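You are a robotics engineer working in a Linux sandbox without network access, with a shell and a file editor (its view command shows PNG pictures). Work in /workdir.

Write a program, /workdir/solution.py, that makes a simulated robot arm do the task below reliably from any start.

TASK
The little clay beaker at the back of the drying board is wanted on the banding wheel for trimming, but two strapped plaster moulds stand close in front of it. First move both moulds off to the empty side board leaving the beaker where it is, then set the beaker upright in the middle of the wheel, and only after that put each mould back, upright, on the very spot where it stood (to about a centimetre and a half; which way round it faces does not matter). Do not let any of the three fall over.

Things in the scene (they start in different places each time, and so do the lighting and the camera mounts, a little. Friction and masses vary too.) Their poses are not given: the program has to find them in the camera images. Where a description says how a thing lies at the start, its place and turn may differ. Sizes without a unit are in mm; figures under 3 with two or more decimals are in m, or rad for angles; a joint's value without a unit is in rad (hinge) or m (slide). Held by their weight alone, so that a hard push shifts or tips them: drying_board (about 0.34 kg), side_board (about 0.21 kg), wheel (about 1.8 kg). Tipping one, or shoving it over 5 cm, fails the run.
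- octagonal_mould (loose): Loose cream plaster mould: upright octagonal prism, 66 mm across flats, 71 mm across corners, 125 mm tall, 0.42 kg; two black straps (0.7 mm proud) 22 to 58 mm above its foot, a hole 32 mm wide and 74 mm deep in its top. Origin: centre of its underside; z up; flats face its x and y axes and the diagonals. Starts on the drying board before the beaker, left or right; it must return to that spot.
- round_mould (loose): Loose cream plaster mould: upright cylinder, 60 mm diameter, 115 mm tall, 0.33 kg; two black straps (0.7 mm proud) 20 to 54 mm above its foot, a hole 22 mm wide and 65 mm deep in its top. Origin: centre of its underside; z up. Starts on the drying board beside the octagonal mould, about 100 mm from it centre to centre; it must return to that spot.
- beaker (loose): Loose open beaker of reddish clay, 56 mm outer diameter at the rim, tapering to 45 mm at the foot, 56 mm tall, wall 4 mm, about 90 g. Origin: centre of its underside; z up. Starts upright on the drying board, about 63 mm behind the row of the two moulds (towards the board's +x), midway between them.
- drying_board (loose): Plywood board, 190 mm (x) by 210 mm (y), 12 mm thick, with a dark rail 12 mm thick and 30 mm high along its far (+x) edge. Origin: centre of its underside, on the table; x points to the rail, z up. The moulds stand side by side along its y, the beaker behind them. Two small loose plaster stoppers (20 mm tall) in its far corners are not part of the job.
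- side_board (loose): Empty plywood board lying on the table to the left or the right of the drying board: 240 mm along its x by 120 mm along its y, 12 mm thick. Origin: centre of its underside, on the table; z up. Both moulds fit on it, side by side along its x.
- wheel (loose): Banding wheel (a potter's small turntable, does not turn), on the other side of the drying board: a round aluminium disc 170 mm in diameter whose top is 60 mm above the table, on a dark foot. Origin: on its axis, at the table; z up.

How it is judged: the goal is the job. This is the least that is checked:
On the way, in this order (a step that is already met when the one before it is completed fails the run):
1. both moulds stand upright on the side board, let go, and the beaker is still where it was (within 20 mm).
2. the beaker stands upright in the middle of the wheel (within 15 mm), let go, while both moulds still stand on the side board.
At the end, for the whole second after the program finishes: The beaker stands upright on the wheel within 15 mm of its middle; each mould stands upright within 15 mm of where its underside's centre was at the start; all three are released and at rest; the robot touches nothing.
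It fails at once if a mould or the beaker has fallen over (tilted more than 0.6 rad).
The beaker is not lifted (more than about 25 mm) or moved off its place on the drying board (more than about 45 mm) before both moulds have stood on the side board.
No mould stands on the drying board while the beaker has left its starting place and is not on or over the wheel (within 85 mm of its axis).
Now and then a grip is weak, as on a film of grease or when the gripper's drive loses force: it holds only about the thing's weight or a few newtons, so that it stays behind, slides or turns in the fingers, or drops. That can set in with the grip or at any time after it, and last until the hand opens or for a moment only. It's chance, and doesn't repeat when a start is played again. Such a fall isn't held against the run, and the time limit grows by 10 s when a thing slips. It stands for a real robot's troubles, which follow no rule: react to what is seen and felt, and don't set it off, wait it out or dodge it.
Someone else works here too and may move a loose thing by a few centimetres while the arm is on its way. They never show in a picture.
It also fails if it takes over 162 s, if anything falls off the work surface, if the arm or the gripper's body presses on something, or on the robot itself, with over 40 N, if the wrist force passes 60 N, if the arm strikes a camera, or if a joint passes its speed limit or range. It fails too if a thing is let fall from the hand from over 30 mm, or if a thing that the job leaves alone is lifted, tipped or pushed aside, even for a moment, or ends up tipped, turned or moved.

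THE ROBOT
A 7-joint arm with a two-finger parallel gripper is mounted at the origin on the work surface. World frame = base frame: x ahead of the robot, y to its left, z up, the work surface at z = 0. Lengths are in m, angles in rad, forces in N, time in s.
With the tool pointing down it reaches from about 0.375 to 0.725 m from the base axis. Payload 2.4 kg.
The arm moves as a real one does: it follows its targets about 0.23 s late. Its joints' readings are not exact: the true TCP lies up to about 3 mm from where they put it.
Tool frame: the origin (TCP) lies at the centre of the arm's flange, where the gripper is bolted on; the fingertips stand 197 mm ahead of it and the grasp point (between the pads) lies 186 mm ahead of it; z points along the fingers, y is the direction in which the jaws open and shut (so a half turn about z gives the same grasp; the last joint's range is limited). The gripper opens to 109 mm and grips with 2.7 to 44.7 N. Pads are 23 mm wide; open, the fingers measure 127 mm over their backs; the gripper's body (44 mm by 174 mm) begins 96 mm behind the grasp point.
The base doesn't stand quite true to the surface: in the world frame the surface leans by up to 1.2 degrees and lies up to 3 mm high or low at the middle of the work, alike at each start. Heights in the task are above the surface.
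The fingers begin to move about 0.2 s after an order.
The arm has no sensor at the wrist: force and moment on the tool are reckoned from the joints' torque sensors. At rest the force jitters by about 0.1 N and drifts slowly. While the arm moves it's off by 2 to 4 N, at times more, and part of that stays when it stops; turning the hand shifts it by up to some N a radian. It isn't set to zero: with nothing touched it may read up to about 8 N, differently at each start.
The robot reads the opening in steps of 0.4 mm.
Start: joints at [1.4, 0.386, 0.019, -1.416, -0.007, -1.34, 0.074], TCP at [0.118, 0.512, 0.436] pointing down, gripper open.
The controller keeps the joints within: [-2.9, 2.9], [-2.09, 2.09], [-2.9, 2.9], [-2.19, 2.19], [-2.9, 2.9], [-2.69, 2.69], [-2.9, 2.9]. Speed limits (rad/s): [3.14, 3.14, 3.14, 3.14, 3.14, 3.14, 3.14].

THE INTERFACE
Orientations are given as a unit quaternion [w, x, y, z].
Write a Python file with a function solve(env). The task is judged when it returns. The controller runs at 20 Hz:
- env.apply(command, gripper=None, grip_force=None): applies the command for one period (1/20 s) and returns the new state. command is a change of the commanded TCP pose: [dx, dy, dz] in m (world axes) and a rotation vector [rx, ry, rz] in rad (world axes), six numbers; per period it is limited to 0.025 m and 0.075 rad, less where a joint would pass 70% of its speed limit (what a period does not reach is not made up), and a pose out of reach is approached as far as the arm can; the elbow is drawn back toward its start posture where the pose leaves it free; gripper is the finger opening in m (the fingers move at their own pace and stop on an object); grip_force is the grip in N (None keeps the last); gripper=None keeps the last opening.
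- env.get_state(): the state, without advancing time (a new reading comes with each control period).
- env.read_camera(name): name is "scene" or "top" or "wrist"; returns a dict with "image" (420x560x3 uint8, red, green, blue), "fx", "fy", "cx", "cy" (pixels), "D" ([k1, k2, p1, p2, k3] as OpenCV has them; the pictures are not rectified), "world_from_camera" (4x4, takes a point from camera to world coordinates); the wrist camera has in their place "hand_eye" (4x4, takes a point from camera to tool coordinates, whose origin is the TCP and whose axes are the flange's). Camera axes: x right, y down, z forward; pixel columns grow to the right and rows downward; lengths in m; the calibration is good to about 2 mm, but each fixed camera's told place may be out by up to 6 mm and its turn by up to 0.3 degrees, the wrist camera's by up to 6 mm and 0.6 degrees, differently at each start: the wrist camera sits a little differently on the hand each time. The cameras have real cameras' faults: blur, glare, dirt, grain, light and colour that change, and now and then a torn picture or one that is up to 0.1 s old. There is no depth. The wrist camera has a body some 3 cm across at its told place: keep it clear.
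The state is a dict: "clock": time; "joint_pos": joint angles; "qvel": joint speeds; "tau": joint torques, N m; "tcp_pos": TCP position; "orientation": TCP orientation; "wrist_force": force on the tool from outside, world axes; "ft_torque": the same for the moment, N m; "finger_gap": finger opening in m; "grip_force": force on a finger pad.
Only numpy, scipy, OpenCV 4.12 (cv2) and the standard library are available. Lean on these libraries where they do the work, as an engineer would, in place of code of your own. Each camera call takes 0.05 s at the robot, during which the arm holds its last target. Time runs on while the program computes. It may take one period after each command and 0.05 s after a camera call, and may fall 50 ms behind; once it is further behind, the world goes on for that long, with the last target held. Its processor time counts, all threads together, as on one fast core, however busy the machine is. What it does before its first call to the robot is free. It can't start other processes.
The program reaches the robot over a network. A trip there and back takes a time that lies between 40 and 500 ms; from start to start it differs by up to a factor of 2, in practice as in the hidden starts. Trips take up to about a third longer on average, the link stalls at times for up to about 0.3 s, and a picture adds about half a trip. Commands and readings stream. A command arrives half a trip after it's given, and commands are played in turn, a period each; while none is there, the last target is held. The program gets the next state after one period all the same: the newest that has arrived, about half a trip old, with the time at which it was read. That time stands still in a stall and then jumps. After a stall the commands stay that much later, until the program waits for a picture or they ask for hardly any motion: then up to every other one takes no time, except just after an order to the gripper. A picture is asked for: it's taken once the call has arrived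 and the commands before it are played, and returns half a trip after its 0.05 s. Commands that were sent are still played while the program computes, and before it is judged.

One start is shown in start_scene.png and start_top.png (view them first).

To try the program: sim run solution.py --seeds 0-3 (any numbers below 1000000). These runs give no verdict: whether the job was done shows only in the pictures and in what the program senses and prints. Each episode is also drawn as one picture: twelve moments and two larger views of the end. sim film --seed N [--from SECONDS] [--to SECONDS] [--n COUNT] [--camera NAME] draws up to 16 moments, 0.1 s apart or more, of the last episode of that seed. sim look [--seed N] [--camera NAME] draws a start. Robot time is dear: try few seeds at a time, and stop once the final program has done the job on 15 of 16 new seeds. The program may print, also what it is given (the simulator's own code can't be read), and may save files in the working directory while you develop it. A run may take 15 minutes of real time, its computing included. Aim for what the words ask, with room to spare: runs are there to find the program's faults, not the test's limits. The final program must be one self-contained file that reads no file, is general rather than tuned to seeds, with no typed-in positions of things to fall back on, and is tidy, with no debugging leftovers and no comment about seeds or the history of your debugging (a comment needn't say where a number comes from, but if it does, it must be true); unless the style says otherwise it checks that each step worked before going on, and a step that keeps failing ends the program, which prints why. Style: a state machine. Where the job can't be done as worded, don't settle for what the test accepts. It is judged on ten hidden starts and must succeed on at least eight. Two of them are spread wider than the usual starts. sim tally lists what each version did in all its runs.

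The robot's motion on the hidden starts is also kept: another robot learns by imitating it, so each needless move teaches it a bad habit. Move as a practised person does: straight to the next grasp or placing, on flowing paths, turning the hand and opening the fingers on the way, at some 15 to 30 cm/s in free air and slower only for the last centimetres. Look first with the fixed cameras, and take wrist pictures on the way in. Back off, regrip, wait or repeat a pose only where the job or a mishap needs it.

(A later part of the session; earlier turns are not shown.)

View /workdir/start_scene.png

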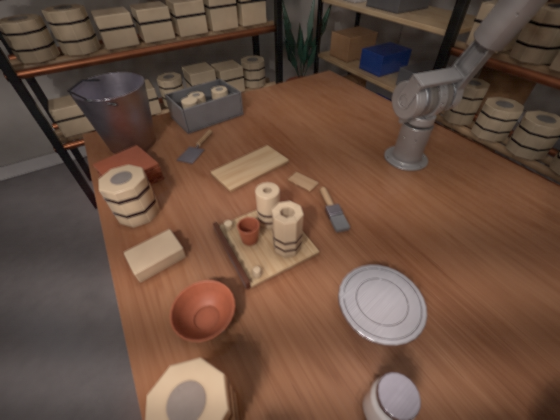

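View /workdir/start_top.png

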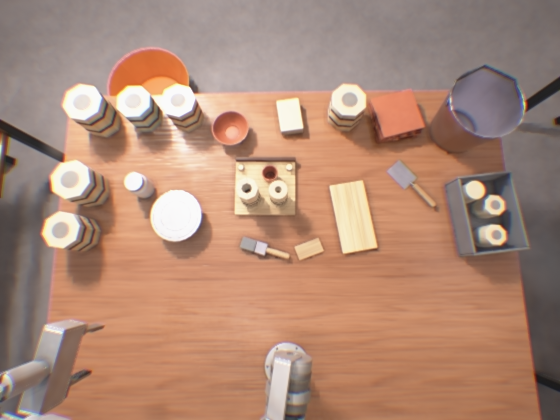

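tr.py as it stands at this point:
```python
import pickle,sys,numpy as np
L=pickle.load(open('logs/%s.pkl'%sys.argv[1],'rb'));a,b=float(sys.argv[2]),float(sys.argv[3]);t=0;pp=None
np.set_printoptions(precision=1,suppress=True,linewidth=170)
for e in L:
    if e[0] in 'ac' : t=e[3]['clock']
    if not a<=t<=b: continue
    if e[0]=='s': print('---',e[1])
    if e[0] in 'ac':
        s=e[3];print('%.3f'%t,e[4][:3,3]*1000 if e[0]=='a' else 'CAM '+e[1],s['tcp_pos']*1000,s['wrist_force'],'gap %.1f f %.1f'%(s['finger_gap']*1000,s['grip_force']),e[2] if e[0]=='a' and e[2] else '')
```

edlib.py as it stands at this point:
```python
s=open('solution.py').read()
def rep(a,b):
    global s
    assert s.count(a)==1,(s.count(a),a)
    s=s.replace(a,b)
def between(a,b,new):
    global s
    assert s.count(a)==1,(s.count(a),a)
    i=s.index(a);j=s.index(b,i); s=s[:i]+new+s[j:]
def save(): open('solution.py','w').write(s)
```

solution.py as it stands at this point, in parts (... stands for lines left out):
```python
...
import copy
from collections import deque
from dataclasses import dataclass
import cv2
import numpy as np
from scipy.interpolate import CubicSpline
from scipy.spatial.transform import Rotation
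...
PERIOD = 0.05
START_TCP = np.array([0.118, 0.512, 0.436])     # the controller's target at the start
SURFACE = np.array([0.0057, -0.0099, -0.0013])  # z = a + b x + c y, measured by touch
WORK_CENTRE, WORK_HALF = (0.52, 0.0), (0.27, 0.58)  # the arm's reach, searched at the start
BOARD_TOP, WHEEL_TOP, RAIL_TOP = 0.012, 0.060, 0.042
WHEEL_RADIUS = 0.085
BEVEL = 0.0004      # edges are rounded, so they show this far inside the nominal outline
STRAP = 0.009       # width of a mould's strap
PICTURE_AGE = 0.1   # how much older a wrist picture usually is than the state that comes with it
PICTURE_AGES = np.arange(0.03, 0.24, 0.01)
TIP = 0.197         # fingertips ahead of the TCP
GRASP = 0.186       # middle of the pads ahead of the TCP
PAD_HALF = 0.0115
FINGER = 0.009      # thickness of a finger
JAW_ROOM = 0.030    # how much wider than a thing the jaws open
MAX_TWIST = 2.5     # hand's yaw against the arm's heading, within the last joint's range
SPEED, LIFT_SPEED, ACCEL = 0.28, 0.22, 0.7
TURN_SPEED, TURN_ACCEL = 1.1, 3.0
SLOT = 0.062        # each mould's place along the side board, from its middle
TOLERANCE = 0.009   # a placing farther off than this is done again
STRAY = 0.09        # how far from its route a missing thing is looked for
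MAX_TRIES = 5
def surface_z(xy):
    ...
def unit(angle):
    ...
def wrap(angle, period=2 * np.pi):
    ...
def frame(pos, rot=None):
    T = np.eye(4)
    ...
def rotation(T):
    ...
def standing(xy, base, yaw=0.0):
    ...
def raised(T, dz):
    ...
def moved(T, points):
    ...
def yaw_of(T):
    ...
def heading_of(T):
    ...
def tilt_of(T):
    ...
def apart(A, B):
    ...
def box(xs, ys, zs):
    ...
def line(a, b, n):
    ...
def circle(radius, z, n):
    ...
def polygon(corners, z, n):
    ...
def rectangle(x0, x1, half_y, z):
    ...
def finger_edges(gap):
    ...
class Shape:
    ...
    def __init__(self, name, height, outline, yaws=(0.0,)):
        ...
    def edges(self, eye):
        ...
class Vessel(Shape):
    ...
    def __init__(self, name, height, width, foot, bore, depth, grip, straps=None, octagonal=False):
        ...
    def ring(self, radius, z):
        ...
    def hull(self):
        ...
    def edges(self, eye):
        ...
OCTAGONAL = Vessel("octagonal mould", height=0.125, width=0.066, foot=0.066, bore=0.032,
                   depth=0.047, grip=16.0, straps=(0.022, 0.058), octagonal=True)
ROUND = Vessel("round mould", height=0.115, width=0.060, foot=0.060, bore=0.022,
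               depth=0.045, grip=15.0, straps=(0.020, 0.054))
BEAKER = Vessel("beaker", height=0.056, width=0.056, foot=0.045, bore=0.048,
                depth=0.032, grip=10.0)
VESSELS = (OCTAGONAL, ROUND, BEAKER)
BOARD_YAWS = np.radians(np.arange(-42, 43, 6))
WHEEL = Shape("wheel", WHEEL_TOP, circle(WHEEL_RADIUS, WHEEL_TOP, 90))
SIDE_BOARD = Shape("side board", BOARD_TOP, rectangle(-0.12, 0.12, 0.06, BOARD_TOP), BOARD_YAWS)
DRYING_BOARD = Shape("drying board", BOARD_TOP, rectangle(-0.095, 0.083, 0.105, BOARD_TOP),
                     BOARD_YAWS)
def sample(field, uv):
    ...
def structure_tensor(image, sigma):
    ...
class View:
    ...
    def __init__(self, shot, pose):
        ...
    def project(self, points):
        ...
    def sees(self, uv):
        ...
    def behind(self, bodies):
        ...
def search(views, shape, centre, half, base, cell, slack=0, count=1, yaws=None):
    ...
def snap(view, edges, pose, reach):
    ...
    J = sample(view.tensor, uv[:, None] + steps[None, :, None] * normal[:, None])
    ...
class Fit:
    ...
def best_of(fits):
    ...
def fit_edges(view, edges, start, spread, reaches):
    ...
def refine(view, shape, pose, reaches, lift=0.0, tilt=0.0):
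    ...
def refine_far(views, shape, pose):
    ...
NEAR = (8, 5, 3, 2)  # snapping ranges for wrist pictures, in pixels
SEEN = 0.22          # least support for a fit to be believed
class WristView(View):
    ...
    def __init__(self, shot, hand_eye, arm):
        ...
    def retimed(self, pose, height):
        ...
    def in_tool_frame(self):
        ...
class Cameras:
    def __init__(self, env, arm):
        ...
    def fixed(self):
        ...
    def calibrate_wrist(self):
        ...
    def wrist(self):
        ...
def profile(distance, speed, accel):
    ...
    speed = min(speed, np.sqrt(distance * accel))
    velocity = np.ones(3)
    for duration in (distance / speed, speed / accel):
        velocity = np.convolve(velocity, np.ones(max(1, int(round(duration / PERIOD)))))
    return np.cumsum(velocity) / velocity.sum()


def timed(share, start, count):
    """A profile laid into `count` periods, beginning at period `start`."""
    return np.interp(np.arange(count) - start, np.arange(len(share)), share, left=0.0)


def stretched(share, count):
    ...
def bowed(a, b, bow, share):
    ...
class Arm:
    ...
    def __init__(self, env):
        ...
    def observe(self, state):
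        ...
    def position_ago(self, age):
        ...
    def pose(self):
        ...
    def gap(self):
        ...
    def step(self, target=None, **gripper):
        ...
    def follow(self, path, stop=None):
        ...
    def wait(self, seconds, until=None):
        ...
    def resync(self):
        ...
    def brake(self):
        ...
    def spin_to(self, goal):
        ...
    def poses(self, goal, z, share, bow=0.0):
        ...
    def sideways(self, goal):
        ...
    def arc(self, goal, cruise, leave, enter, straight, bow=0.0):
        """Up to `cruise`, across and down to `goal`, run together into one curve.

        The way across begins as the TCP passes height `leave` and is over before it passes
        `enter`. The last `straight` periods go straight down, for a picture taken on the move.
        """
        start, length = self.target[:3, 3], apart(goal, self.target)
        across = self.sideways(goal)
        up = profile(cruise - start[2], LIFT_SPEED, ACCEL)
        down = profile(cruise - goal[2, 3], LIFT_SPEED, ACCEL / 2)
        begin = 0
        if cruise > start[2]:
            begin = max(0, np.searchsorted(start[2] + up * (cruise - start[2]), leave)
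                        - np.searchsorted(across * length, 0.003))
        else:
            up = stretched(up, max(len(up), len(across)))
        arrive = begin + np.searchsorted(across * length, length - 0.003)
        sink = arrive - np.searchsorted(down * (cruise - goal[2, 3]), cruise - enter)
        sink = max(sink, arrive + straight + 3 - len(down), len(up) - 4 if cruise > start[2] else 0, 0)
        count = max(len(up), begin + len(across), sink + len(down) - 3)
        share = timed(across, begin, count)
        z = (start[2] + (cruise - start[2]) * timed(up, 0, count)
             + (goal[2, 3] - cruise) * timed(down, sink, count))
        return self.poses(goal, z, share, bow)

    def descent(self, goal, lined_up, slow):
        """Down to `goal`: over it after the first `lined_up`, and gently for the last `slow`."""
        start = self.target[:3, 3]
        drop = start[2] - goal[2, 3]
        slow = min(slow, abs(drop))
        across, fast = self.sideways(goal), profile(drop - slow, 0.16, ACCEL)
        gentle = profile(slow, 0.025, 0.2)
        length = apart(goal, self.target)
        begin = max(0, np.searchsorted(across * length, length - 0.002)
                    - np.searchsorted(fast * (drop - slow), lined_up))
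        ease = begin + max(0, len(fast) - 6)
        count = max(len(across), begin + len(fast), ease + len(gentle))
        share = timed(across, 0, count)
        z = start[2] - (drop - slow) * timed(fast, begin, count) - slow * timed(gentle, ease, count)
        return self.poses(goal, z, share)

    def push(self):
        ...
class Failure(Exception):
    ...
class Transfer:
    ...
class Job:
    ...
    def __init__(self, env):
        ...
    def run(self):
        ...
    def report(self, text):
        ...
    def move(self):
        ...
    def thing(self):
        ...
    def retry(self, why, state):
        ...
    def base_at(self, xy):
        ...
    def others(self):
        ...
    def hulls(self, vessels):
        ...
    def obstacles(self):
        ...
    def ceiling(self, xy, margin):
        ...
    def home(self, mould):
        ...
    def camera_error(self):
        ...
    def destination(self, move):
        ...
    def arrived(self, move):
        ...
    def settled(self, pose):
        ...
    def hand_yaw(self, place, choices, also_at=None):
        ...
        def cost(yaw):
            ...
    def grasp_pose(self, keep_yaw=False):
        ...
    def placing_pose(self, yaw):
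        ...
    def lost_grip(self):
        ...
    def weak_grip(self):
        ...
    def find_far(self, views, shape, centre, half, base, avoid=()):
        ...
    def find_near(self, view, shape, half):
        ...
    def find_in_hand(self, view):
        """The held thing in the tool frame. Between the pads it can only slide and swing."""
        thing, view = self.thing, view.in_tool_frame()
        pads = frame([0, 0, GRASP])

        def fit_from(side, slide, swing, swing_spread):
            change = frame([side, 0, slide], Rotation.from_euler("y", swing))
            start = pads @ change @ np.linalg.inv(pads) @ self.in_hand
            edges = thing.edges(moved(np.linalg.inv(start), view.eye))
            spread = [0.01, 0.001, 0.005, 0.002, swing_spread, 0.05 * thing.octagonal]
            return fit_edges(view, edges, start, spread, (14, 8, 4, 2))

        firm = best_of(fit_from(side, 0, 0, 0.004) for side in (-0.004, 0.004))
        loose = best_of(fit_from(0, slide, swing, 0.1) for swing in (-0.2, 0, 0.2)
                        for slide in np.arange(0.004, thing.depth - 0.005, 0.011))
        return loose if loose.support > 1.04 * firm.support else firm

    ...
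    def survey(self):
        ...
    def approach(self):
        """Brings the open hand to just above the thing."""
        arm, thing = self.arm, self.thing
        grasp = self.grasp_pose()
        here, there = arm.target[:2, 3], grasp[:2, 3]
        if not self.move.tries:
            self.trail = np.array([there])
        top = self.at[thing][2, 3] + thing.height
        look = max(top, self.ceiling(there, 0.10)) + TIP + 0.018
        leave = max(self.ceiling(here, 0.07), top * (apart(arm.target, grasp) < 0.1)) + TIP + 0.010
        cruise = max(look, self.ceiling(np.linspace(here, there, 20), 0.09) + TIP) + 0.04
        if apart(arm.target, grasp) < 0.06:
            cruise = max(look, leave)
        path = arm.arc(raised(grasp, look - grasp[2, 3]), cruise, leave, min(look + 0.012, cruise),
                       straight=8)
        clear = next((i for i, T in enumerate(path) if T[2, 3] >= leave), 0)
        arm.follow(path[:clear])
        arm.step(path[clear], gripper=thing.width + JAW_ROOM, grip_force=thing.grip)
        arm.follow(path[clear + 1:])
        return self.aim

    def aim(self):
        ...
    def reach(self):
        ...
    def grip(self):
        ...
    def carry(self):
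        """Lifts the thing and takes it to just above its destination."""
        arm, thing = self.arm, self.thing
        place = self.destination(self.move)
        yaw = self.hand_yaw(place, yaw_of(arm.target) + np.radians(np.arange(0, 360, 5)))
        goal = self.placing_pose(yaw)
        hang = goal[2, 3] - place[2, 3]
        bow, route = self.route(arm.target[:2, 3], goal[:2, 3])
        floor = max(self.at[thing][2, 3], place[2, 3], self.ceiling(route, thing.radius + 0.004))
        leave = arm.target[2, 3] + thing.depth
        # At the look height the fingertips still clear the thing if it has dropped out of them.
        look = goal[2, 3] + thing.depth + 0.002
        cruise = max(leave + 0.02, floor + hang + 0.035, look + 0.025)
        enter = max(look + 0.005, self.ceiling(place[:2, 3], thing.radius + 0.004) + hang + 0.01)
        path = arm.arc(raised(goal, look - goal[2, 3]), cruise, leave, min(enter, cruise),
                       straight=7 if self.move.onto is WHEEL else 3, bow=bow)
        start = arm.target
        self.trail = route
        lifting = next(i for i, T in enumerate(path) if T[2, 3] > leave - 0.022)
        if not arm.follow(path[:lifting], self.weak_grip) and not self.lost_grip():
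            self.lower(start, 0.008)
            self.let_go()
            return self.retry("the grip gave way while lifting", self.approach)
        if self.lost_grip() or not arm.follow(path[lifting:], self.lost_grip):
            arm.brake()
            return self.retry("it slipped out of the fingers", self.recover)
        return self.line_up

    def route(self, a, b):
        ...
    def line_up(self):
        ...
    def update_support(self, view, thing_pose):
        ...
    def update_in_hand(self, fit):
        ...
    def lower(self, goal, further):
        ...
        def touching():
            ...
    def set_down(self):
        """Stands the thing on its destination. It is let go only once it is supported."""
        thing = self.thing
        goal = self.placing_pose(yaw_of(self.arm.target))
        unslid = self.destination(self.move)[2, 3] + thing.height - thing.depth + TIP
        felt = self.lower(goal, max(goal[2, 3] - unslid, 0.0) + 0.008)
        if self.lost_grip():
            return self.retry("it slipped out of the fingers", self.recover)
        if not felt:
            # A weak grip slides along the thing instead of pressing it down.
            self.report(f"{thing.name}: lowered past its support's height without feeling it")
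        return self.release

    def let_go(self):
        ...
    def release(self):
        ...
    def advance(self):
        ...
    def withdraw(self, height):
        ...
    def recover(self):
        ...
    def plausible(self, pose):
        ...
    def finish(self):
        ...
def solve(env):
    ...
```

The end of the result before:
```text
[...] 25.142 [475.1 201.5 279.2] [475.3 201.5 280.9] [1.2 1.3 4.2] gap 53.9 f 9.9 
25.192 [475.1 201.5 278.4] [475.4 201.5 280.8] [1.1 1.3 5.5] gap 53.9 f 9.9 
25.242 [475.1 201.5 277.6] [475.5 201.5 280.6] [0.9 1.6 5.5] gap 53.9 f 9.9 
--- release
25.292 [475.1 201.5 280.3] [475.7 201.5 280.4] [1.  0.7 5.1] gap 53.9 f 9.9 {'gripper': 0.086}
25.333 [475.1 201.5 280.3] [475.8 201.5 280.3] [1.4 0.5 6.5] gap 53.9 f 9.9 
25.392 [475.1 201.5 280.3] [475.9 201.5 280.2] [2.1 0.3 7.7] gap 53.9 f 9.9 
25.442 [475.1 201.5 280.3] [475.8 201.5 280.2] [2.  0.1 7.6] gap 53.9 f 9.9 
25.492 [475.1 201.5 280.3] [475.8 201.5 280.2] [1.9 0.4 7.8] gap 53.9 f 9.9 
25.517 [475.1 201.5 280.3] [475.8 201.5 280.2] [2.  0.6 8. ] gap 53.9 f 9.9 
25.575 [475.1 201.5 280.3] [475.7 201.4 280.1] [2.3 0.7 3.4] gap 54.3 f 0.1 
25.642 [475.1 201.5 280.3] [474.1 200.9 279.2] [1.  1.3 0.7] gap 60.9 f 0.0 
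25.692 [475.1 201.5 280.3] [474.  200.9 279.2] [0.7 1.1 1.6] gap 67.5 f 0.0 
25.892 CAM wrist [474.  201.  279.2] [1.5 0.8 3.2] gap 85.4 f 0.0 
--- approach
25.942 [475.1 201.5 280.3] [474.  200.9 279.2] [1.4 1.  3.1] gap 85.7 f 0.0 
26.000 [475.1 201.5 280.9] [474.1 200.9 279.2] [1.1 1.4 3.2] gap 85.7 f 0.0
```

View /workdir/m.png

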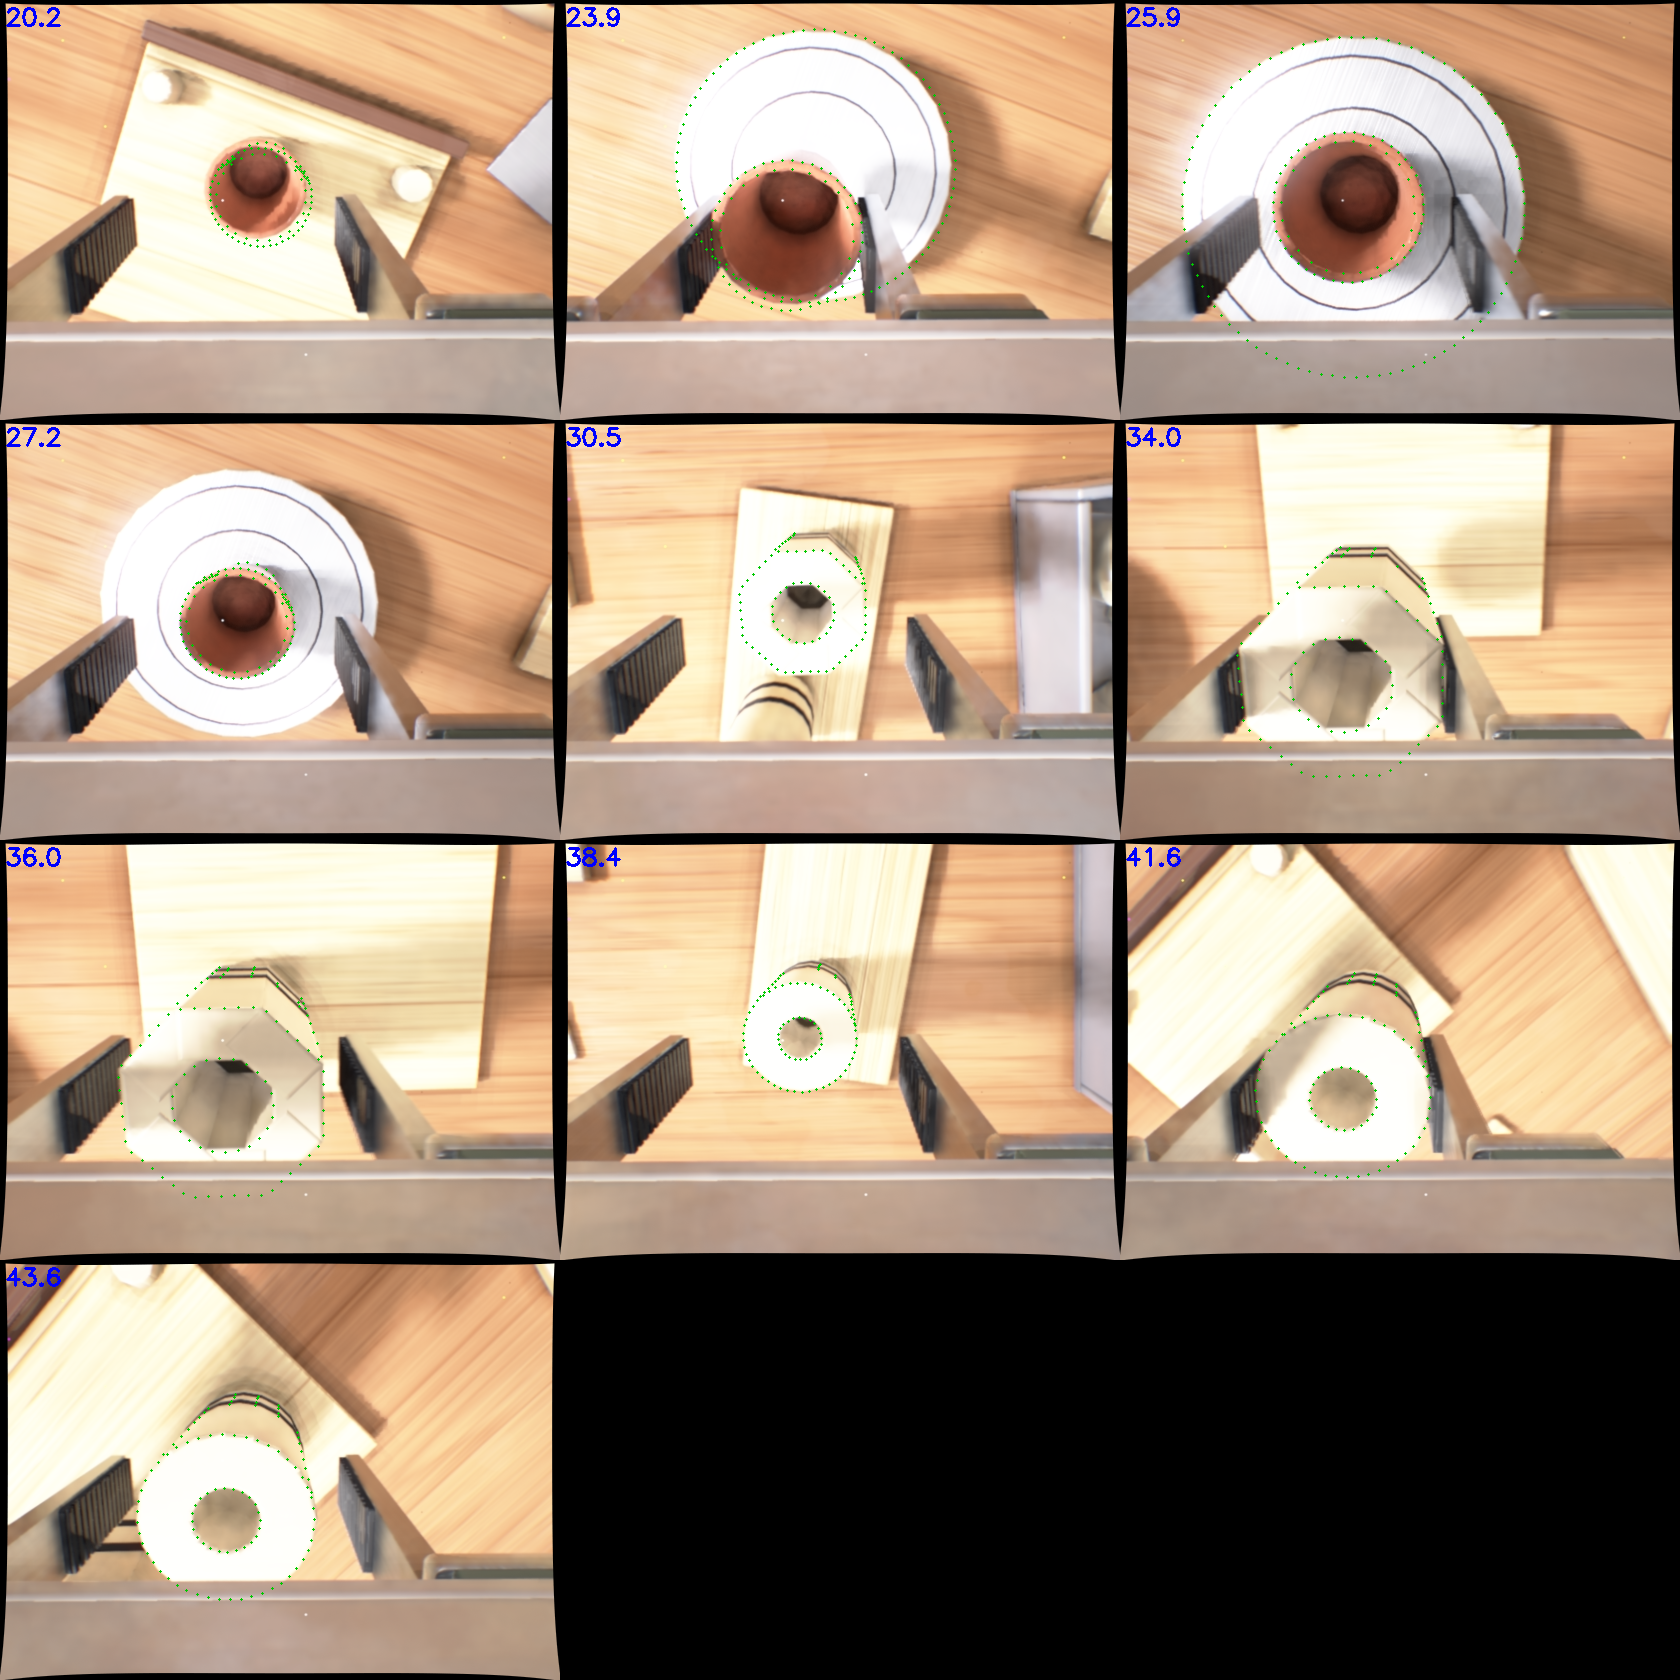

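```bash
cd /workdir; python3 tr.py 33242163 19.3 21.3 | cut -c1-120; cat > ed.py <<'E'
from edlib import *
between("        loose = best_of(fit_from(0","        return loose if",'''        # The squat beaker's swing hardly shows, and hardly moves its foot.
        swings, swing_spread = ((0,), 0.004) if thing is BEAKER else ((-0.2, 0, 0.2), 0.1)
        loose = best_of(fit_from(0, slide, swing, swing_spread) for swing in swings
                        for slide in np.arange(0.004, thing.depth - 0.005, 0.011))
''')
rep('''def timed(''','''def run_in(distance, speed):
    """Like `profile`, but for a move that is still under way at its end."""
    count = max(1, int(round(distance / speed / PERIOD))) + 2
    velocity = np.minimum(np.arange(1, count + 1) / 5, 1.0)
    return np.cumsum(velocity) / velocity.sum()


def timed(''')
rep("down = profile(cruise - goal[2, 3], LIFT_SPEED, ACCEL / 2)","drop = cruise - goal[2, 3]\n        down = run_in(drop, np.clip(drop / ((straight + 2) * PERIOD), 0.03, 0.11))")
rep("np.searchsorted(down * (cruise - goal[2, 3]), cruise - enter)","np.searchsorted(down * drop, cruise - enter)")
rep("arrive + straight + 3 - len(down)","arrive + straight - len(down)")
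rep("sink + len(down) - 3)","sink + len(down))")
rep("+ (goal[2, 3] - cruise) * timed(down","- drop * timed(down")
rep("straight=7 if self.move.onto is WHEEL else 3","straight=3 if self.move.onto is DRYING_BOARD else 7")
rep("profile(drop - slow, 0.16, ACCEL)","profile(drop - slow, 0.16, ACCEL)")
rep('''        gentle = profile(slow, 0.025, 0.2)
''','''        fast = fast[min(2, len(fast) - 1):]  # the hand is already on its way down
        gentle = profile(slow, 0.025, 0.2)
''')
rep("+ TIP + 0.018\n","+ TIP + 0.022\n")
rep("+ TIP) + 0.04","+ TIP) + 0.038")
rep("max(goal[2, 3] - unslid, 0.0) + 0.008","max(goal[2, 3] - unslid, 0.0) + 0.012")
save()
E
python3 ed.py; sed -n '/^# -* motion/,$p' solution.py
```

```text
19.425 CAM wrist [543.2 118.4 301.3] [-5.2 -3.7  1. ] gap 86.1 f 0.0 
--- reach
19.475 [543.6 118.9 286.2] [543.1 119.2 296.8] [-4.7 -3.4  1.3] gap 86.1 f 0.0 
19.525 [544.3 119.  285.7] [543.1 119.5 293.5] [-3.1 -3.3  1.1] gap 86.1 f 0.0 
19.575 [544.9 119.2 284.2] [543.1 119.5 291.2] [-3.  -4.1  0.2] gap 86.1 f 0.0 
19.617 [545.5 119.3 281.2] [543.2 119.5 289.7] [-3.5 -4.1  0. ] gap 86.1 f 0.0 
19.675 [545.5 119.3 276.6] [543.5 119.3 287.9] [-2.8 -3.8  1.3] gap 86.1 f 0.0 
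19.725 [545.5 119.3 270.6] [543.8 119.2 286.1] [-3.2 -3.5  1.5] gap 86.1 f 0.0 
19.775 [545.5 119.3 263.5] [544.2 119.2 283.6] [-4.3 -3.2  1.1] gap 86.1 f 0.0 
19.825 [545.5 119.3 255.9] [544.5 119.1 280.4] [-4.8 -3.   1.2] gap 86.1 f 0.0 
19.875 [545.5 119.3 248.8] [544.8 119.1 276.2] [-4.5 -2.8  1.6] gap 86.1 f 0.0 
19.917 [545.5 119.3 242.8] [545.  119.1 271.9] [-5.8 -2.8  0.7] gap 86.1 f 0.0 
19.975 [545.5 119.3 238.2] [545.2 119.1 265.2] [-2.5 -3.8  1.2] gap 86.1 f 0.0 
20.025 [545.5 119.3 235.2] [545.2 119.  259.1] [-4.4 -2.8  0.2] gap 86.1 f 0.0 
20.075 [545.5 119.3 233.7] [545.2 119.  253.2] [-4.7 -2.7  1.1] gap 86.1 f 0.0 
--- grip
20.125 [545.5 119.3 233.2] [545.2 119.  247.9] [-5.  -3.4 -0.5] gap 86.1 f 0.0 {'gripper': 0.0, 'grip_force': 10.0}
20.175 [545.5 119.3 233.2] [545.2 119.  243.6] [-5.5 -3.  -0. ] gap 86.1 f 0.0 
20.225 [545.5 119.3 233.2] [545.2 119.  240.2] [-4.6 -3.  -1. ] gap 86.1 f 0.0 
20.275 [545.5 119.3 233.2] [545.1 119.  237.9] [-4.7 -3.6  0.3] gap 86.1 f 0.0 
20.325 [545.5 119.3 233.2] [545.1 119.  236.3] [-5.1 -3.3  0.2] gap 86.1 f 0.0 
20.375 [545.5 119.3 233.2] [545.2 119.  235.2] [-4.8 -4.   1.1] gap 84.2 f 0.0 
20.425 [545.5 119.3 233.2] [545.1 119.  234.5] [-4.7 -3.7  1.8] gap 79.2 f 0.0 
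20.467 [545.5 119.3 233.2] [545.2 119.  234.1] [-4.6 -3.9  2.3] gap 73.7 f 0.0 
20.508 [545.5 119.3 233.2] [545.1 119.  233.8] [-4.9 -3.8  2.9] gap 67.5 f 0.0 
20.575 [545.5 119.3 233.2] [545.1 119.  233.5] [-5.  -3.5  2.8] gap 58.2 f 0.0 
20.625 [545.5 119.3 233.2] [545.2 119.1 233.4] [-5.6 -3.   4.9] gap 55.1 f 10.0 
--- carry
20.675 [545.5 119.3 233.2] [545.2 119.1 233.4] [-5.6 -3.   6.9] gap 55.1 f 10.0 
20.725 [545.5 119.3 233.8] [545.3 119.2 233.3] [-6.  -3.   8.8] gap 55.1 f 10.0 
20.775 [545.5 119.3 235.6] [545.3 119.2 233.3] [-5.9 -2.6 10.3] gap 55.1 f 10.0 
20.825 [545.5 119.3 239.2] [545.3 119.1 232.5] [-5.2 -3.   2. ] gap 54.7 f 10.0 
20.867 [545.5 119.3 244.6] [545.3 119.1 232.4] [-5.1 -3.2  3.9] gap 54.7 f 10.0 
20.925 [545.3 119.9 251.8] [545.  119.  232.7] [-5.2 -3.1  0.4] gap 54.7 f 10.0 
20.975 [544.5 121.4 260.9] [544.3 118.9 234.2] [-2.4 -2.8 -0.3] gap 54.7 f 9.9 
21.025 [542.9 124.5 271.1] [543.6 118.7 237.5] [-4.  -2.8 -1.2] gap 53.2 f 10.0 
21.075 [540.4 129.2 281.9] [543.3 118.7 242.7] [-4.4 -4.8 -2.4] gap 53.2 f 10.0 
21.125 [537.2 135.5 292.8] [543.5 118.9 249.5] [-4.1 -3.8 -3. ] gap 53.2 f 10.0 
21.175 [533.2 143.3 303.6] [543.7 119.2 257.6] [-4.7 -1.9 -1.6] gap 53.2 f 10.0 
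21.225 [528.4 152.6 313.9] [542.8 120.8 266.6] [-2.9 -5.5 -1. ] gap 53.2 f 10.0 
21.275 [522.8 163.6 322.9] [540.7 125.2 276. ] [-4.5 -4.8 -2.4] gap 53.2 f 10.0 
# ------------------------------------------------------------------ motion
def profile(distance, speed, accel):
    """The share of a smooth rest-to-rest move that is done after each period."""
    distance = max(abs(distance), 1e-6)
    speed = min(speed, np.sqrt(distance * accel))
    velocity = np.ones(3)
    for duration in (distance / speed, speed / accel):
        velocity = np.convolve(velocity, np.ones(max(1, int(round(duration / PERIOD)))))
    return np.cumsum(velocity) / velocity.sum()


def run_in(distance, speed):
    """Like `profile`, but for a move that is still under way at its end."""
    count = max(1, int(round(distance / speed / PERIOD))) + 2
    velocity = np.minimum(np.arange(1, count + 1) / 5, 1.0)
    return np.cumsum(velocity) / velocity.sum()


def timed(share, start, count):
    """A profile laid into `count` periods, beginning at period `start`."""
    return np.interp(np.arange(count) - start, np.arange(len(share)), share, left=0.0)


def stretched(share, count):
    return np.interp(np.linspace(0, len(share), count + 1)[1:], np.arange(len(share) + 1),
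                     np.r_[0, share])


def bowed(a, b, bow, share):
    """Points along a parabola from a to b whose middle lies `bow` to the left."""
    left = np.array([a[1] - b[1], b[0] - a[0]]) / (np.linalg.norm(b - a) + 1e-9)
    return a + np.outer(share, b - a) + np.outer(4 * share * (1 - share) * bow, left)


class Arm:
    """Streams targets to the robot and keeps track of the pose last commanded."""

    def __init__(self, env):
        self.env, self.history = env, deque(maxlen=5)
        self.observe(env.get_state())
        self.target = frame(START_TCP, rotation(self.pose))
        self.velocity = np.zeros(3)  # of the target, per period
        self.forces = deque(maxlen=14)

    def observe(self, state):
        self.state = state
        if not self.history or state["clock"] > self.history[-1]["clock"] + 0.02:
            self.history.append(state)

    def position_ago(self, age):
        times = [state["clock"] for state in self.history]
        track = CubicSpline(times, [state["tcp_pos"] for state in self.history],
                            bc_type="natural")
        return track(np.clip(self.state["clock"] - age, times[0], times[-1]))

    @property
    def pose(self):
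        turn = Rotation.from_quat(self.state["orientation"], scalar_first=True)
        return frame(self.state["tcp_pos"], turn)

    @property
    def gap(self):
        return self.state["finger_gap"]

    def step(self, target=None, **gripper):
        target = self.target if target is None else target
        command = np.r_[target[:3, 3] - self.target[:3, 3],
                        (rotation(target) * rotation(self.target).inv()).as_rotvec()]
        self.observe(self.env.apply(command, **gripper))
        self.target = target.copy()
        self.velocity = command[:3]
        self.forces.append(self.state["wrist_force"][2])

    def follow(self, path, stop=None):
        """Plays a path. Returns False if `stop` cut it short."""
        for target in path:
            self.step(target)
            if stop and stop():
                return False
        return True

    def wait(self, seconds, until=None):
        """Holds still. Returns True as soon as `until` is met."""
        return not self.follow([None] * int(round(seconds / PERIOD)), until)

    def resync(self):
        """With the arm free and at rest: forgets any part of the commands that it could not carry out."""
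        if np.linalg.norm(self.pose[:3, 3] - self.target[:3, 3]) > 0.005:
            self.target = self.pose

    def brake(self):
        """Runs out of the present motion smoothly."""
        self.follow([frame(share * self.velocity) @ self.target for share in (0.75, 1.25, 1.5)])

    def spin_to(self, goal):
        """The yaw that leads to `goal` the way round that the last joint allows."""
        headings = [heading_of(self.target), heading_of(goal)]
        twists = wrap(np.array([yaw_of(self.target), yaw_of(goal)]) - headings)
        return twists[1] - twists[0] + wrap(headings[1] - headings[0])

    def poses(self, goal, z, share, bow=0.0):
        """Targets at heights `z` that have each gone `share` of the way across to `goal`."""
        start, spin = rotation(self.target), np.array([0, 0, self.spin_to(goal)])
        lean = (rotation(goal) * (Rotation.from_rotvec(spin) * start).inv()).as_rotvec()
        turns = (Rotation.from_rotvec(np.outer(share, lean))
                 * Rotation.from_rotvec(np.outer(share, spin)) * start)
        xy = bowed(self.target[:2, 3], goal[:2, 3], bow, share)
        return [frame([*p, h], turn) for p, h, turn in zip(xy, z, turns)]

    def sideways(self, goal):
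        """Profile of the level move and the turn to `goal`, paced by the slower of the two."""
        angle = max(abs(self.spin_to(goal)),
                    (rotation(goal) * rotation(self.target).inv()).magnitude())
        return max(profile(apart(goal, self.target), SPEED, ACCEL),
                   profile(angle, TURN_SPEED, TURN_ACCEL), key=len)

    def arc(self, goal, cruise, leave, enter, straight, bow=0.0):
        """Up to `cruise`, across and down to `goal`, run together into one curve.

        The way across begins as the TCP passes height `leave` and is over before it passes
        `enter`. The last `straight` periods go straight down, for a picture taken on the move.
        """
        start, length = self.target[:3, 3], apart(goal, self.target)
        across = self.sideways(goal)
        up = profile(cruise - start[2], LIFT_SPEED, ACCEL)
        drop = cruise - goal[2, 3]
        down = run_in(drop, np.clip(drop / ((straight + 2) * PERIOD), 0.03, 0.11))
        begin = 0
        if cruise > start[2]:
            begin = max(0, np.searchsorted(start[2] + up * (cruise - start[2]), leave)
                        - np.searchsorted(across * length, 0.003))
        else:
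            up = stretched(up, max(len(up), len(across)))
        arrive = begin + np.searchsorted(across * length, length - 0.003)
        sink = arrive - np.searchsorted(down * drop, cruise - enter)
        sink = max(sink, arrive + straight - len(down), len(up) - 4 if cruise > start[2] else 0, 0)
        count = max(len(up), begin + len(across), sink + len(down))
        share = timed(across, begin, count)
        z = (start[2] + (cruise - start[2]) * timed(up, 0, count)
             - drop * timed(down, sink, count))
        return self.poses(goal, z, share, bow)

    def descent(self, goal, lined_up, slow):
        """Down to `goal`: over it after the first `lined_up`, and gently for the last `slow`."""
        start = self.target[:3, 3]
        drop = start[2] - goal[2, 3]
        slow = min(slow, abs(drop))
        across, fast = self.sideways(goal), profile(drop - slow, 0.16, ACCEL)
        fast = fast[min(2, len(fast) - 1):]  # the hand is already on its way down
        gentle = profile(slow, 0.025, 0.2)
        length = apart(goal, self.target)
        begin = max(0, np.searchsorted(across * length, length - 0.002)
                    - np.searchsorted(fast * (drop - slow), lined_up))
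        ease = begin + max(0, len(fast) - 6)
        count = max(len(across), begin + len(fast), ease + len(gentle))
        share = timed(across, 0, count)
        z = start[2] - (drop - slow) * timed(fast, begin, count) - slow * timed(gentle, ease, count)
        return self.poses(goal, z, share)

    def push(self):
        """How much harder something pushes up on the hand than a moment ago."""
        forces = np.array(self.forces)
        return forces[-2:].min() - np.median(forces[:-5]) if len(forces) > 8 else 0.0


# ------------------------------------------------------------------ the job
class Failure(Exception):
    pass


@dataclass
class Transfer:
    thing: Vessel
    onto: Shape
    slot: float = 0.0
    tries: int = 0


class Job:
    """The state machine. Each state is a method that returns the next, or None at the end."""

    def __init__(self, env):
        self.arm = Arm(env)
        self.cameras = Cameras(env, self.arm)
        self.at = {}         # where each thing is believed to be
        self.surveyed = {}   # where the fixed cameras saw it at the start
        self.first_seen = {}  # where the wrist camera saw it before it was touched
        self.plan = deque()
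        self.trail = None    # points near which the thing must be if it goes missing
        self.in_hand = None  # pose of the held thing in the tool frame
        self.last_moves = []  # the transfers that make up the final state

    def run(self):
        state = self.survey
        while state:
            state = state()

    def report(self, text):
        print(f"{self.arm.state['clock']:6.1f} s  {text}")

    @property
    def move(self):
        return self.plan[0]

    @property
    def thing(self):
        return self.plan[0].thing

    def retry(self, why, state):
        self.report(f"{self.thing.name}: {why}")
        self.move.tries += 1
        if self.move.tries >= MAX_TRIES:
            raise Failure(f"the {self.thing.name} did not get to the {self.move.onto.name}: {why}")
        return state

    # ---- what is where
    def base_at(self, xy):
        """Height above the surface of whatever a thing would stand on here."""
        if np.linalg.norm(xy - self.at[WHEEL][:2, 3]) < WHEEL_RADIUS:
            return WHEEL_TOP
        for board, half in ((SIDE_BOARD, (0.12, 0.06)), (DRYING_BOARD, (0.095, 0.105))):
            if np.all(np.abs(moved(np.linalg.inv(self.at[board]), [*xy, 0])[:2]) < half):
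                return BOARD_TOP
        return 0.0

    def others(self):
        return [vessel for vessel in VESSELS if vessel is not self.thing]

    def hulls(self, vessels):
        return [moved(self.at[vessel], vessel.hull()) for vessel in vessels]

    def obstacles(self):
        """Upright cylinders (x, y, radius, top) that stand for everything but the thing moved."""
        rows = [[*self.at[v][:2, 3], v.radius, self.at[v][2, 3] + v.height] for v in self.others()]
        rows.append([*self.at[WHEEL][:2, 3], WHEEL_RADIUS, self.at[WHEEL][2, 3] + WHEEL_TOP])
        rail = moved(self.at[DRYING_BOARD], box((0.089,), np.linspace(-0.1, 0.1, 21), (RAIL_TOP,)))
        return np.array(rows + [[x, y, 0.006, z] for x, y, z in rail])

    def ceiling(self, xy, margin):
        """The highest top within `margin` of any of these points."""
        obstacles = self.obstacles()
        gaps = np.linalg.norm(np.atleast_2d(xy)[:, None] - obstacles[:, :2], axis=2).min(0)
        return obstacles[gaps - obstacles[:, 2] < margin, 3].max(initial=0.0)

    def home(self, mould):
        """Where a mould stood at the start, even if somebody moved it before it was grasped."""
        shifts = {v: self.first_seen[v] - self.surveyed[v][:2, 3] for v in self.first_seen}
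        camera_error = self.camera_error()
        if mould in shifts and np.linalg.norm(shifts[mould] - camera_error) < 0.006:
            return self.first_seen[mould]
        return self.surveyed[mould][:2, 3] + camera_error

    def camera_error(self):
        """What must be added to a place seen by the fixed cameras, going by the wrist camera."""
        shifts = [self.first_seen[v] - self.surveyed[v][:2, 3] for v in self.first_seen]
        shifts = [shift for shift in shifts if np.linalg.norm(shift) < 0.013]
        return np.median(shifts, 0) if shifts else np.zeros(2)

    def destination(self, move):
        if move.onto is DRYING_BOARD:
            xy = self.home(move.thing)
        else:
            xy = moved(self.at[move.onto], [move.slot, 0, 0])[:2]
        return standing(xy, move.onto.height)

    def arrived(self, move):
        pose = self.at[move.thing]
        limit = 0.02 if move.onto is SIDE_BOARD else TOLERANCE
        return apart(pose, self.destination(move)) < limit and tilt_of(pose) < 0.1
< truncated lines 311-420 >
... 0.0)
                    for shape in (DRYING_BOARD, SIDE_BOARD, WHEEL)}
            taken = []
            for vessel in (BEAKER, OCTAGONAL, ROUND):
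                fits[vessel] = self.find_far(views, vessel, fits[DRYING_BOARD].pose[:2, 3], 0.11,
                                             BOARD_TOP, taken)
                taken.append(fits[vessel].pose)
            missing = [shape.name for shape, fit in fits.items() if fit.support < SEEN]
            if calibrated and not missing:
                break
        else:
            raise Failure("could not make out the " + ", ".join(missing or ["fingers"]))
        self.surveyed = {shape: fit.pose for shape, fit in fits.items()}
        self.at = dict(self.surveyed)
        # The mould nearer the side board leaves first and returns last, so neither passes the other.
        near, far = sorted((OCTAGONAL, ROUND), key=lambda m: apart(self.at[m], self.at[SIDE_BOARD]))
        slot = min((-SLOT, SLOT),
                   key=lambda x: apart(self.at[SIDE_BOARD] @ frame([x, 0, 0]), self.at[far]))
        self.last_moves = [Transfer(BEAKER, WHEEL),
                           Transfer(far, DRYING_BOARD), Transfer(near, DRYING_BOARD)]
        self.plan.extend([Transfer(near, SIDE_BOARD, -slot), Transfer(far, SIDE_BOARD, slot),
                          *self.last_moves])
        return self.approach

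    def approach(self):
        """Brings the open hand to just above the thing."""
        arm, thing = self.arm, self.thing
        grasp = self.grasp_pose()
        here, there = arm.target[:2, 3], grasp[:2, 3]
        if not self.move.tries:
            self.trail = np.array([there])
        top = self.at[thing][2, 3] + thing.height
        look = max(top, self.ceiling(there, 0.10)) + TIP + 0.022
        leave = max(self.ceiling(here, 0.07), top * (apart(arm.target, grasp) < 0.1)) + TIP + 0.010
        cruise = max(look, self.ceiling(np.linspace(here, there, 20), 0.09) + TIP) + 0.038
        if apart(arm.target, grasp) < 0.06:
            cruise = max(look, leave)
        path = arm.arc(raised(grasp, look - grasp[2, 3]), cruise, leave, min(look + 0.012, cruise),
                       straight=8)
        clear = next((i for i, T in enumerate(path) if T[2, 3] >= leave), 0)
        arm.follow(path[:clear])
        arm.step(path[clear], gripper=thing.width + JAW_ROOM, grip_force=thing.grip)
        arm.follow(path[clear + 1:])
        return self.aim

    def aim(self):
        """Takes a wrist picture on the way in and corrects the grasp by it."""
        arm, thing = self.arm, self.thing
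        view = self.cameras.wrist()
        fit = self.find_near(view, thing, 0.06)
        if fit.support < 0.27:
            view = self.cameras.wrist()
            fit = best_of([fit, self.find_near(view, thing, 0.11)])
        if self.move.tries:
            leaning = refine(view, thing, fit.pose, (12,) + NEAR, 0.01, 0.15)
            fit = leaning if leaning.support > 1.1 * fit.support else fit
        if fit.support < SEEN or not self.plausible(fit.pose):
            return self.retry("not seen under the hand", self.recover)
        self.at[thing] = self.settled(fit.pose)
        self.first_seen.setdefault(thing, fit.pose[:2, 3])
        if self.move.tries and self.arrived(self.move):
            return self.advance
        if apart(self.grasp_pose(keep_yaw=True), arm.target) > 0.02:
            return self.retry("it is not where it was", self.approach)
        return self.reach

    def reach(self):
        """Goes down round the thing."""
        arm, thing = self.arm, self.thing
        goal = self.grasp_pose(keep_yaw=True)
        lined_up = arm.target[2, 3] - goal[2, 3] - thing.depth - 0.005
        path = arm.descent(goal, lined_up, 0.0)
        if not arm.follow(path, lambda: arm.push() > 9):
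            arm.follow([raised(arm.target, dz) for dz in (0.015, 0.03, 0.04)])
            return self.retry("the fingers met something on the way down", self.approach)
        return self.grip

    def grip(self):
        """Closes the fingers and waits until they press on the thing."""
        arm, thing = self.arm, self.thing
        arm.step(gripper=0.0, grip_force=thing.grip)
        firm = arm.wait(1.3, lambda: self.lost_grip()
                        or (not self.weak_grip() and arm.gap < thing.width + 0.007))
        if self.lost_grip():
            self.let_go()
            return self.retry("nothing between the fingers", self.approach)
        if not firm:
            self.let_go()
            return self.retry("no firm grip", self.approach if self.move.tries else self.grip)
        self.in_hand = np.linalg.inv(arm.pose) @ self.at[thing]
        self.in_hand[1, 3] = 0.0
        return self.carry

    def carry(self):
        """Lifts the thing and takes it to just above its destination."""
        arm, thing = self.arm, self.thing
        place = self.destination(self.move)
        yaw = self.hand_yaw(place, yaw_of(arm.target) + np.radians(np.arange(0, 360, 5)))
        goal = self.placing_pose(yaw)
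        hang = goal[2, 3] - place[2, 3]
        bow, route = self.route(arm.target[:2, 3], goal[:2, 3])
        floor = max(self.at[thing][2, 3], place[2, 3], self.ceiling(route, thing.radius + 0.004))
        leave = arm.target[2, 3] + thing.depth
        # At the look height the fingertips still clear the thing if it has dropped out of them.
        look = goal[2, 3] + thing.depth + 0.002
        cruise = max(leave + 0.02, floor + hang + 0.035, look + 0.025)
        enter = max(look + 0.005, self.ceiling(place[:2, 3], thing.radius + 0.004) + hang + 0.01)
        path = arm.arc(raised(goal, look - goal[2, 3]), cruise, leave, min(enter, cruise),
                       straight=3 if self.move.onto is DRYING_BOARD else 7, bow=bow)
        start = arm.target
        self.trail = route
        lifting = next(i for i, T in enumerate(path) if T[2, 3] > leave - 0.022)
        if not arm.follow(path[:lifting], self.weak_grip) and not self.lost_grip():
            self.lower(start, 0.008)
            self.let_go()
            return self.retry("the grip gave way while lifting", self.approach)
        if self.lost_grip() or not arm.follow(path[lifting:], self.lost_grip):
            arm.brake()
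            return self.retry("it slipped out of the fingers", self.recover)
        return self.line_up

    def route(self, a, b):
        """The least bow with which the carried thing passes the other two at a safe distance."""
        share = np.linspace(0, 1, 40)
        best = None
        for bow in sorted(np.arange(-0.08, 0.081, 0.01), key=abs):
            points = bowed(a, b, bow, share)
            lack = 0.0
            for vessel in self.others():
                gaps = np.linalg.norm(points - self.at[vessel][:2, 3], axis=1)
                wanted = min(self.thing.radius + vessel.radius + 0.022, gaps[0], gaps[-1])
                lack = max(lack, wanted - gaps.min() - 0.003)
            if best is None or lack < best[0] - 1e-4:
                best = lack, bow, points
        return best[1:]

    def line_up(self):
        """Checks in one wrist picture how the thing sits in the hand and where its support is."""
        thing, onto = self.thing, self.move.onto
        for _ in range(2):
            view = self.cameras.wrist()
            if self.lost_grip():
                return self.retry("it slipped out of the fingers", self.recover)
            self.update_in_hand(self.find_in_hand(view))
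            if onto is DRYING_BOARD or self.update_support(view, view.tool @ self.in_hand):
                return self.set_down
        fit = self.find_far(self.cameras.fixed(), onto, self.at[onto][:2, 3], 0.08, 0.0)
        if fit.support >= SEEN:
            self.at[onto] = standing(fit.pose[:2, 3] + self.camera_error(), 0.0, yaw_of(fit.pose))
        return self.set_down

    def update_support(self, view, thing_pose):
        """Looks past the thing for the side board or the wheel, which somebody may have moved."""
        onto = self.move.onto
        hidden = self.hulls(self.others()) + [moved(thing_pose, self.thing.hull())]
        fit = self.find_near(view.behind(hidden), onto, 0.06)
        if fit.support < 0.3:
            return False
        shift = apart(fit.pose, self.at[onto])
        if shift > 0.015:
            self.report(f"the {onto.name} is {shift * 1000:.0f} mm from where it was")
        self.at[onto] = standing(fit.pose[:2, 3], 0.0, yaw_of(fit.pose))
        return True

    def update_in_hand(self, fit):
        """Takes over a clear slide or swing; otherwise only how far off-centre the thing sits."""
        if fit.support < 0.3:
            return
        top = [0, 0, self.thing.height]
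        seen, expected = moved(fit.pose, top), moved(self.in_hand, top)
        slide = seen[2] - expected[2]
        swing = np.arccos(min(fit.pose[:3, 2] @ self.in_hand[:3, 2], 1.0))
        if slide > 0.010 or swing > 0.12:
            self.report(f"{self.thing.name}: it slid {slide * 1000:.0f} mm and swung "
                        f"{np.degrees(swing):.0f} degrees in the fingers")
            self.in_hand = fit.pose
        else:
            ray = seen - self.cameras.hand_eye[:3, 3]
            off_centre = seen[0] - slide * ray[0] / ray[2] - expected[0]
            self.in_hand = frame([off_centre, 0, 0]) @ self.in_hand

    def lower(self, goal, further):
        """Goes down to `goal`, and up to `further` beyond, until the thing's support is felt."""
        arm = self.arm

        def touching():
            near = arm.pose[2, 3] < goal[2, 3] + 0.003
            return arm.push() > (3 if near else 8) or self.lost_grip()

        path = arm.descent(raised(goal, -0.0015), 0.018, 0.008)
        path += [path[-1]] * 6 + [raised(path[-1], -dz) for dz in np.arange(0, further, 0.0008)]
        felt = not arm.follow(path, touching)
        arm.step(raised(arm.target, max(0.0, arm.pose[2, 3] - arm.target[2, 3] - 0.0005)))
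        return felt

    def set_down(self):
        """Stands the thing on its destination. It is let go only once it is supported."""
        thing = self.thing
        goal = self.placing_pose(yaw_of(self.arm.target))
        unslid = self.destination(self.move)[2, 3] + thing.height - thing.depth + TIP
        felt = self.lower(goal, max(goal[2, 3] - unslid, 0.0) + 0.012)
        if self.lost_grip():
            return self.retry("it slipped out of the fingers", self.recover)
        if not felt:
            # A weak grip slides along the thing instead of pressing it down.
            self.report(f"{thing.name}: lowered past its support's height without feeling it")
        return self.release

    def let_go(self):
        self.arm.step(gripper=self.thing.width + JAW_ROOM)
        return self.arm.wait(1.5, lambda: self.arm.gap > self.thing.width + 0.007)

    def release(self):
        """Opens the fingers and sees whether the thing stands where it should."""
        thing = self.thing
        if not self.let_go():
            return self.retry("the fingers do not open", self.release)
        self.at[thing] = self.settled(self.arm.pose @ self.in_hand)
        for _ in range(2):
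            view = self.cameras.wrist()
            fit = self.find_near(view, thing, 0.015)
            if fit.support >= SEEN:
                self.at[thing] = self.settled(fit.pose)
                if self.move.onto is WHEEL:
                    self.update_support(view, fit.pose)
                break
        self.arm.resync()
        if fit.support < SEEN or not self.arrived(self.move):
            return self.retry("not seen standing at its place", self.approach)
        return self.advance

    def advance(self):
        error = apart(self.at[self.thing], self.destination(self.move))
        self.report(f"{self.thing.name} stands on the {self.move.onto.name}, "
                    f"{error * 1000:.1f} mm from its place")
        if len(self.plan) == 1:
            return self.finish
        self.plan.popleft()
        return self.approach

    def withdraw(self, height):
        """Straight up until the fingertips are at least at this height."""
        arm = self.arm
        rise = height + TIP - arm.target[2, 3]
        if rise > 0.002:
            start = arm.target
            arm.follow([raised(start, s * rise) for s in profile(rise, LIFT_SPEED, ACCEL)])

    def recover(self):
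        """Looks with all cameras for a thing that fell or is not where it should be."""
        arm, thing = self.arm, self.thing
        arm.step(gripper=thing.width + JAW_ROOM)
        self.withdraw(0.21)
        arm.wait(0.2)
        views = self.cameras.fixed()
        close = self.cameras.wrist()
        low, high = self.trail.min(0), self.trail.max(0)
        centre, half = (low + high) / 2, (high - low) / 2 + STRAY
        fits = []
        for base in (BOARD_TOP / 2, WHEEL_TOP):
            fits += [refine(close, thing, start, (12,) + NEAR, lift=0.01, tilt=0.1)
                     for start in search([close], thing, centre, half, base, 0.002, 1, count=4)]
            fits += [refine_far(views, thing, start)
                     for start in search(views, thing, centre, half, base, 0.002, 2, count=6)]
        fits = [fit for fit in fits if fit.support > 0.24 and self.plausible(fit.pose)]
        if not fits:
            return self.retry("it is not standing anywhere near; it may have fallen over",
                              self.recover)
        self.at[thing] = self.settled(best_of(fits).pose)
        return self.approach

    def plausible(self, pose):
        """Whether the thing to be moved could be standing like this."""
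        xy = pose[:2, 3]
        return (np.linalg.norm(self.trail - xy, axis=1).min() < STRAY
                and abs(pose[2, 3] - surface_z(xy) - self.base_at(xy)) < 0.018
                and tilt_of(pose) < 0.45
                and all(apart(pose, self.at[vessel]) > 0.045 for vessel in self.others()))

    def finish(self):
        """Takes the hand away and checks the whole result with the fixed cameras."""
        self.withdraw(self.at[self.thing][2, 3] + self.thing.height + 0.05)
        views = self.cameras.fixed()
        for move in self.last_moves:
            if move is self.move or move.tries >= 2:
                continue
            wanted = self.destination(move)
            taken = [self.at[vessel] for vessel in VESSELS if vessel is not move.thing]
            fit = self.find_far(views, move.thing, wanted[:2, 3], 0.06, move.onto.height, taken)
            seen = frame([*self.camera_error(), 0]) @ fit.pose
            if fit.support > 0.35 and apart(seen, wanted) > 0.015:
                self.at[move.thing] = seen
                self.plan, self.trail = deque([move]), np.array([seen[:2, 3]])
                return self.retry("it is no longer at its place", self.approach)
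        self.report("done")
        return None


def solve(env):
    try:
        Job(env).run()
    except Failure as failure:
        print("Stopped:", failure)
```

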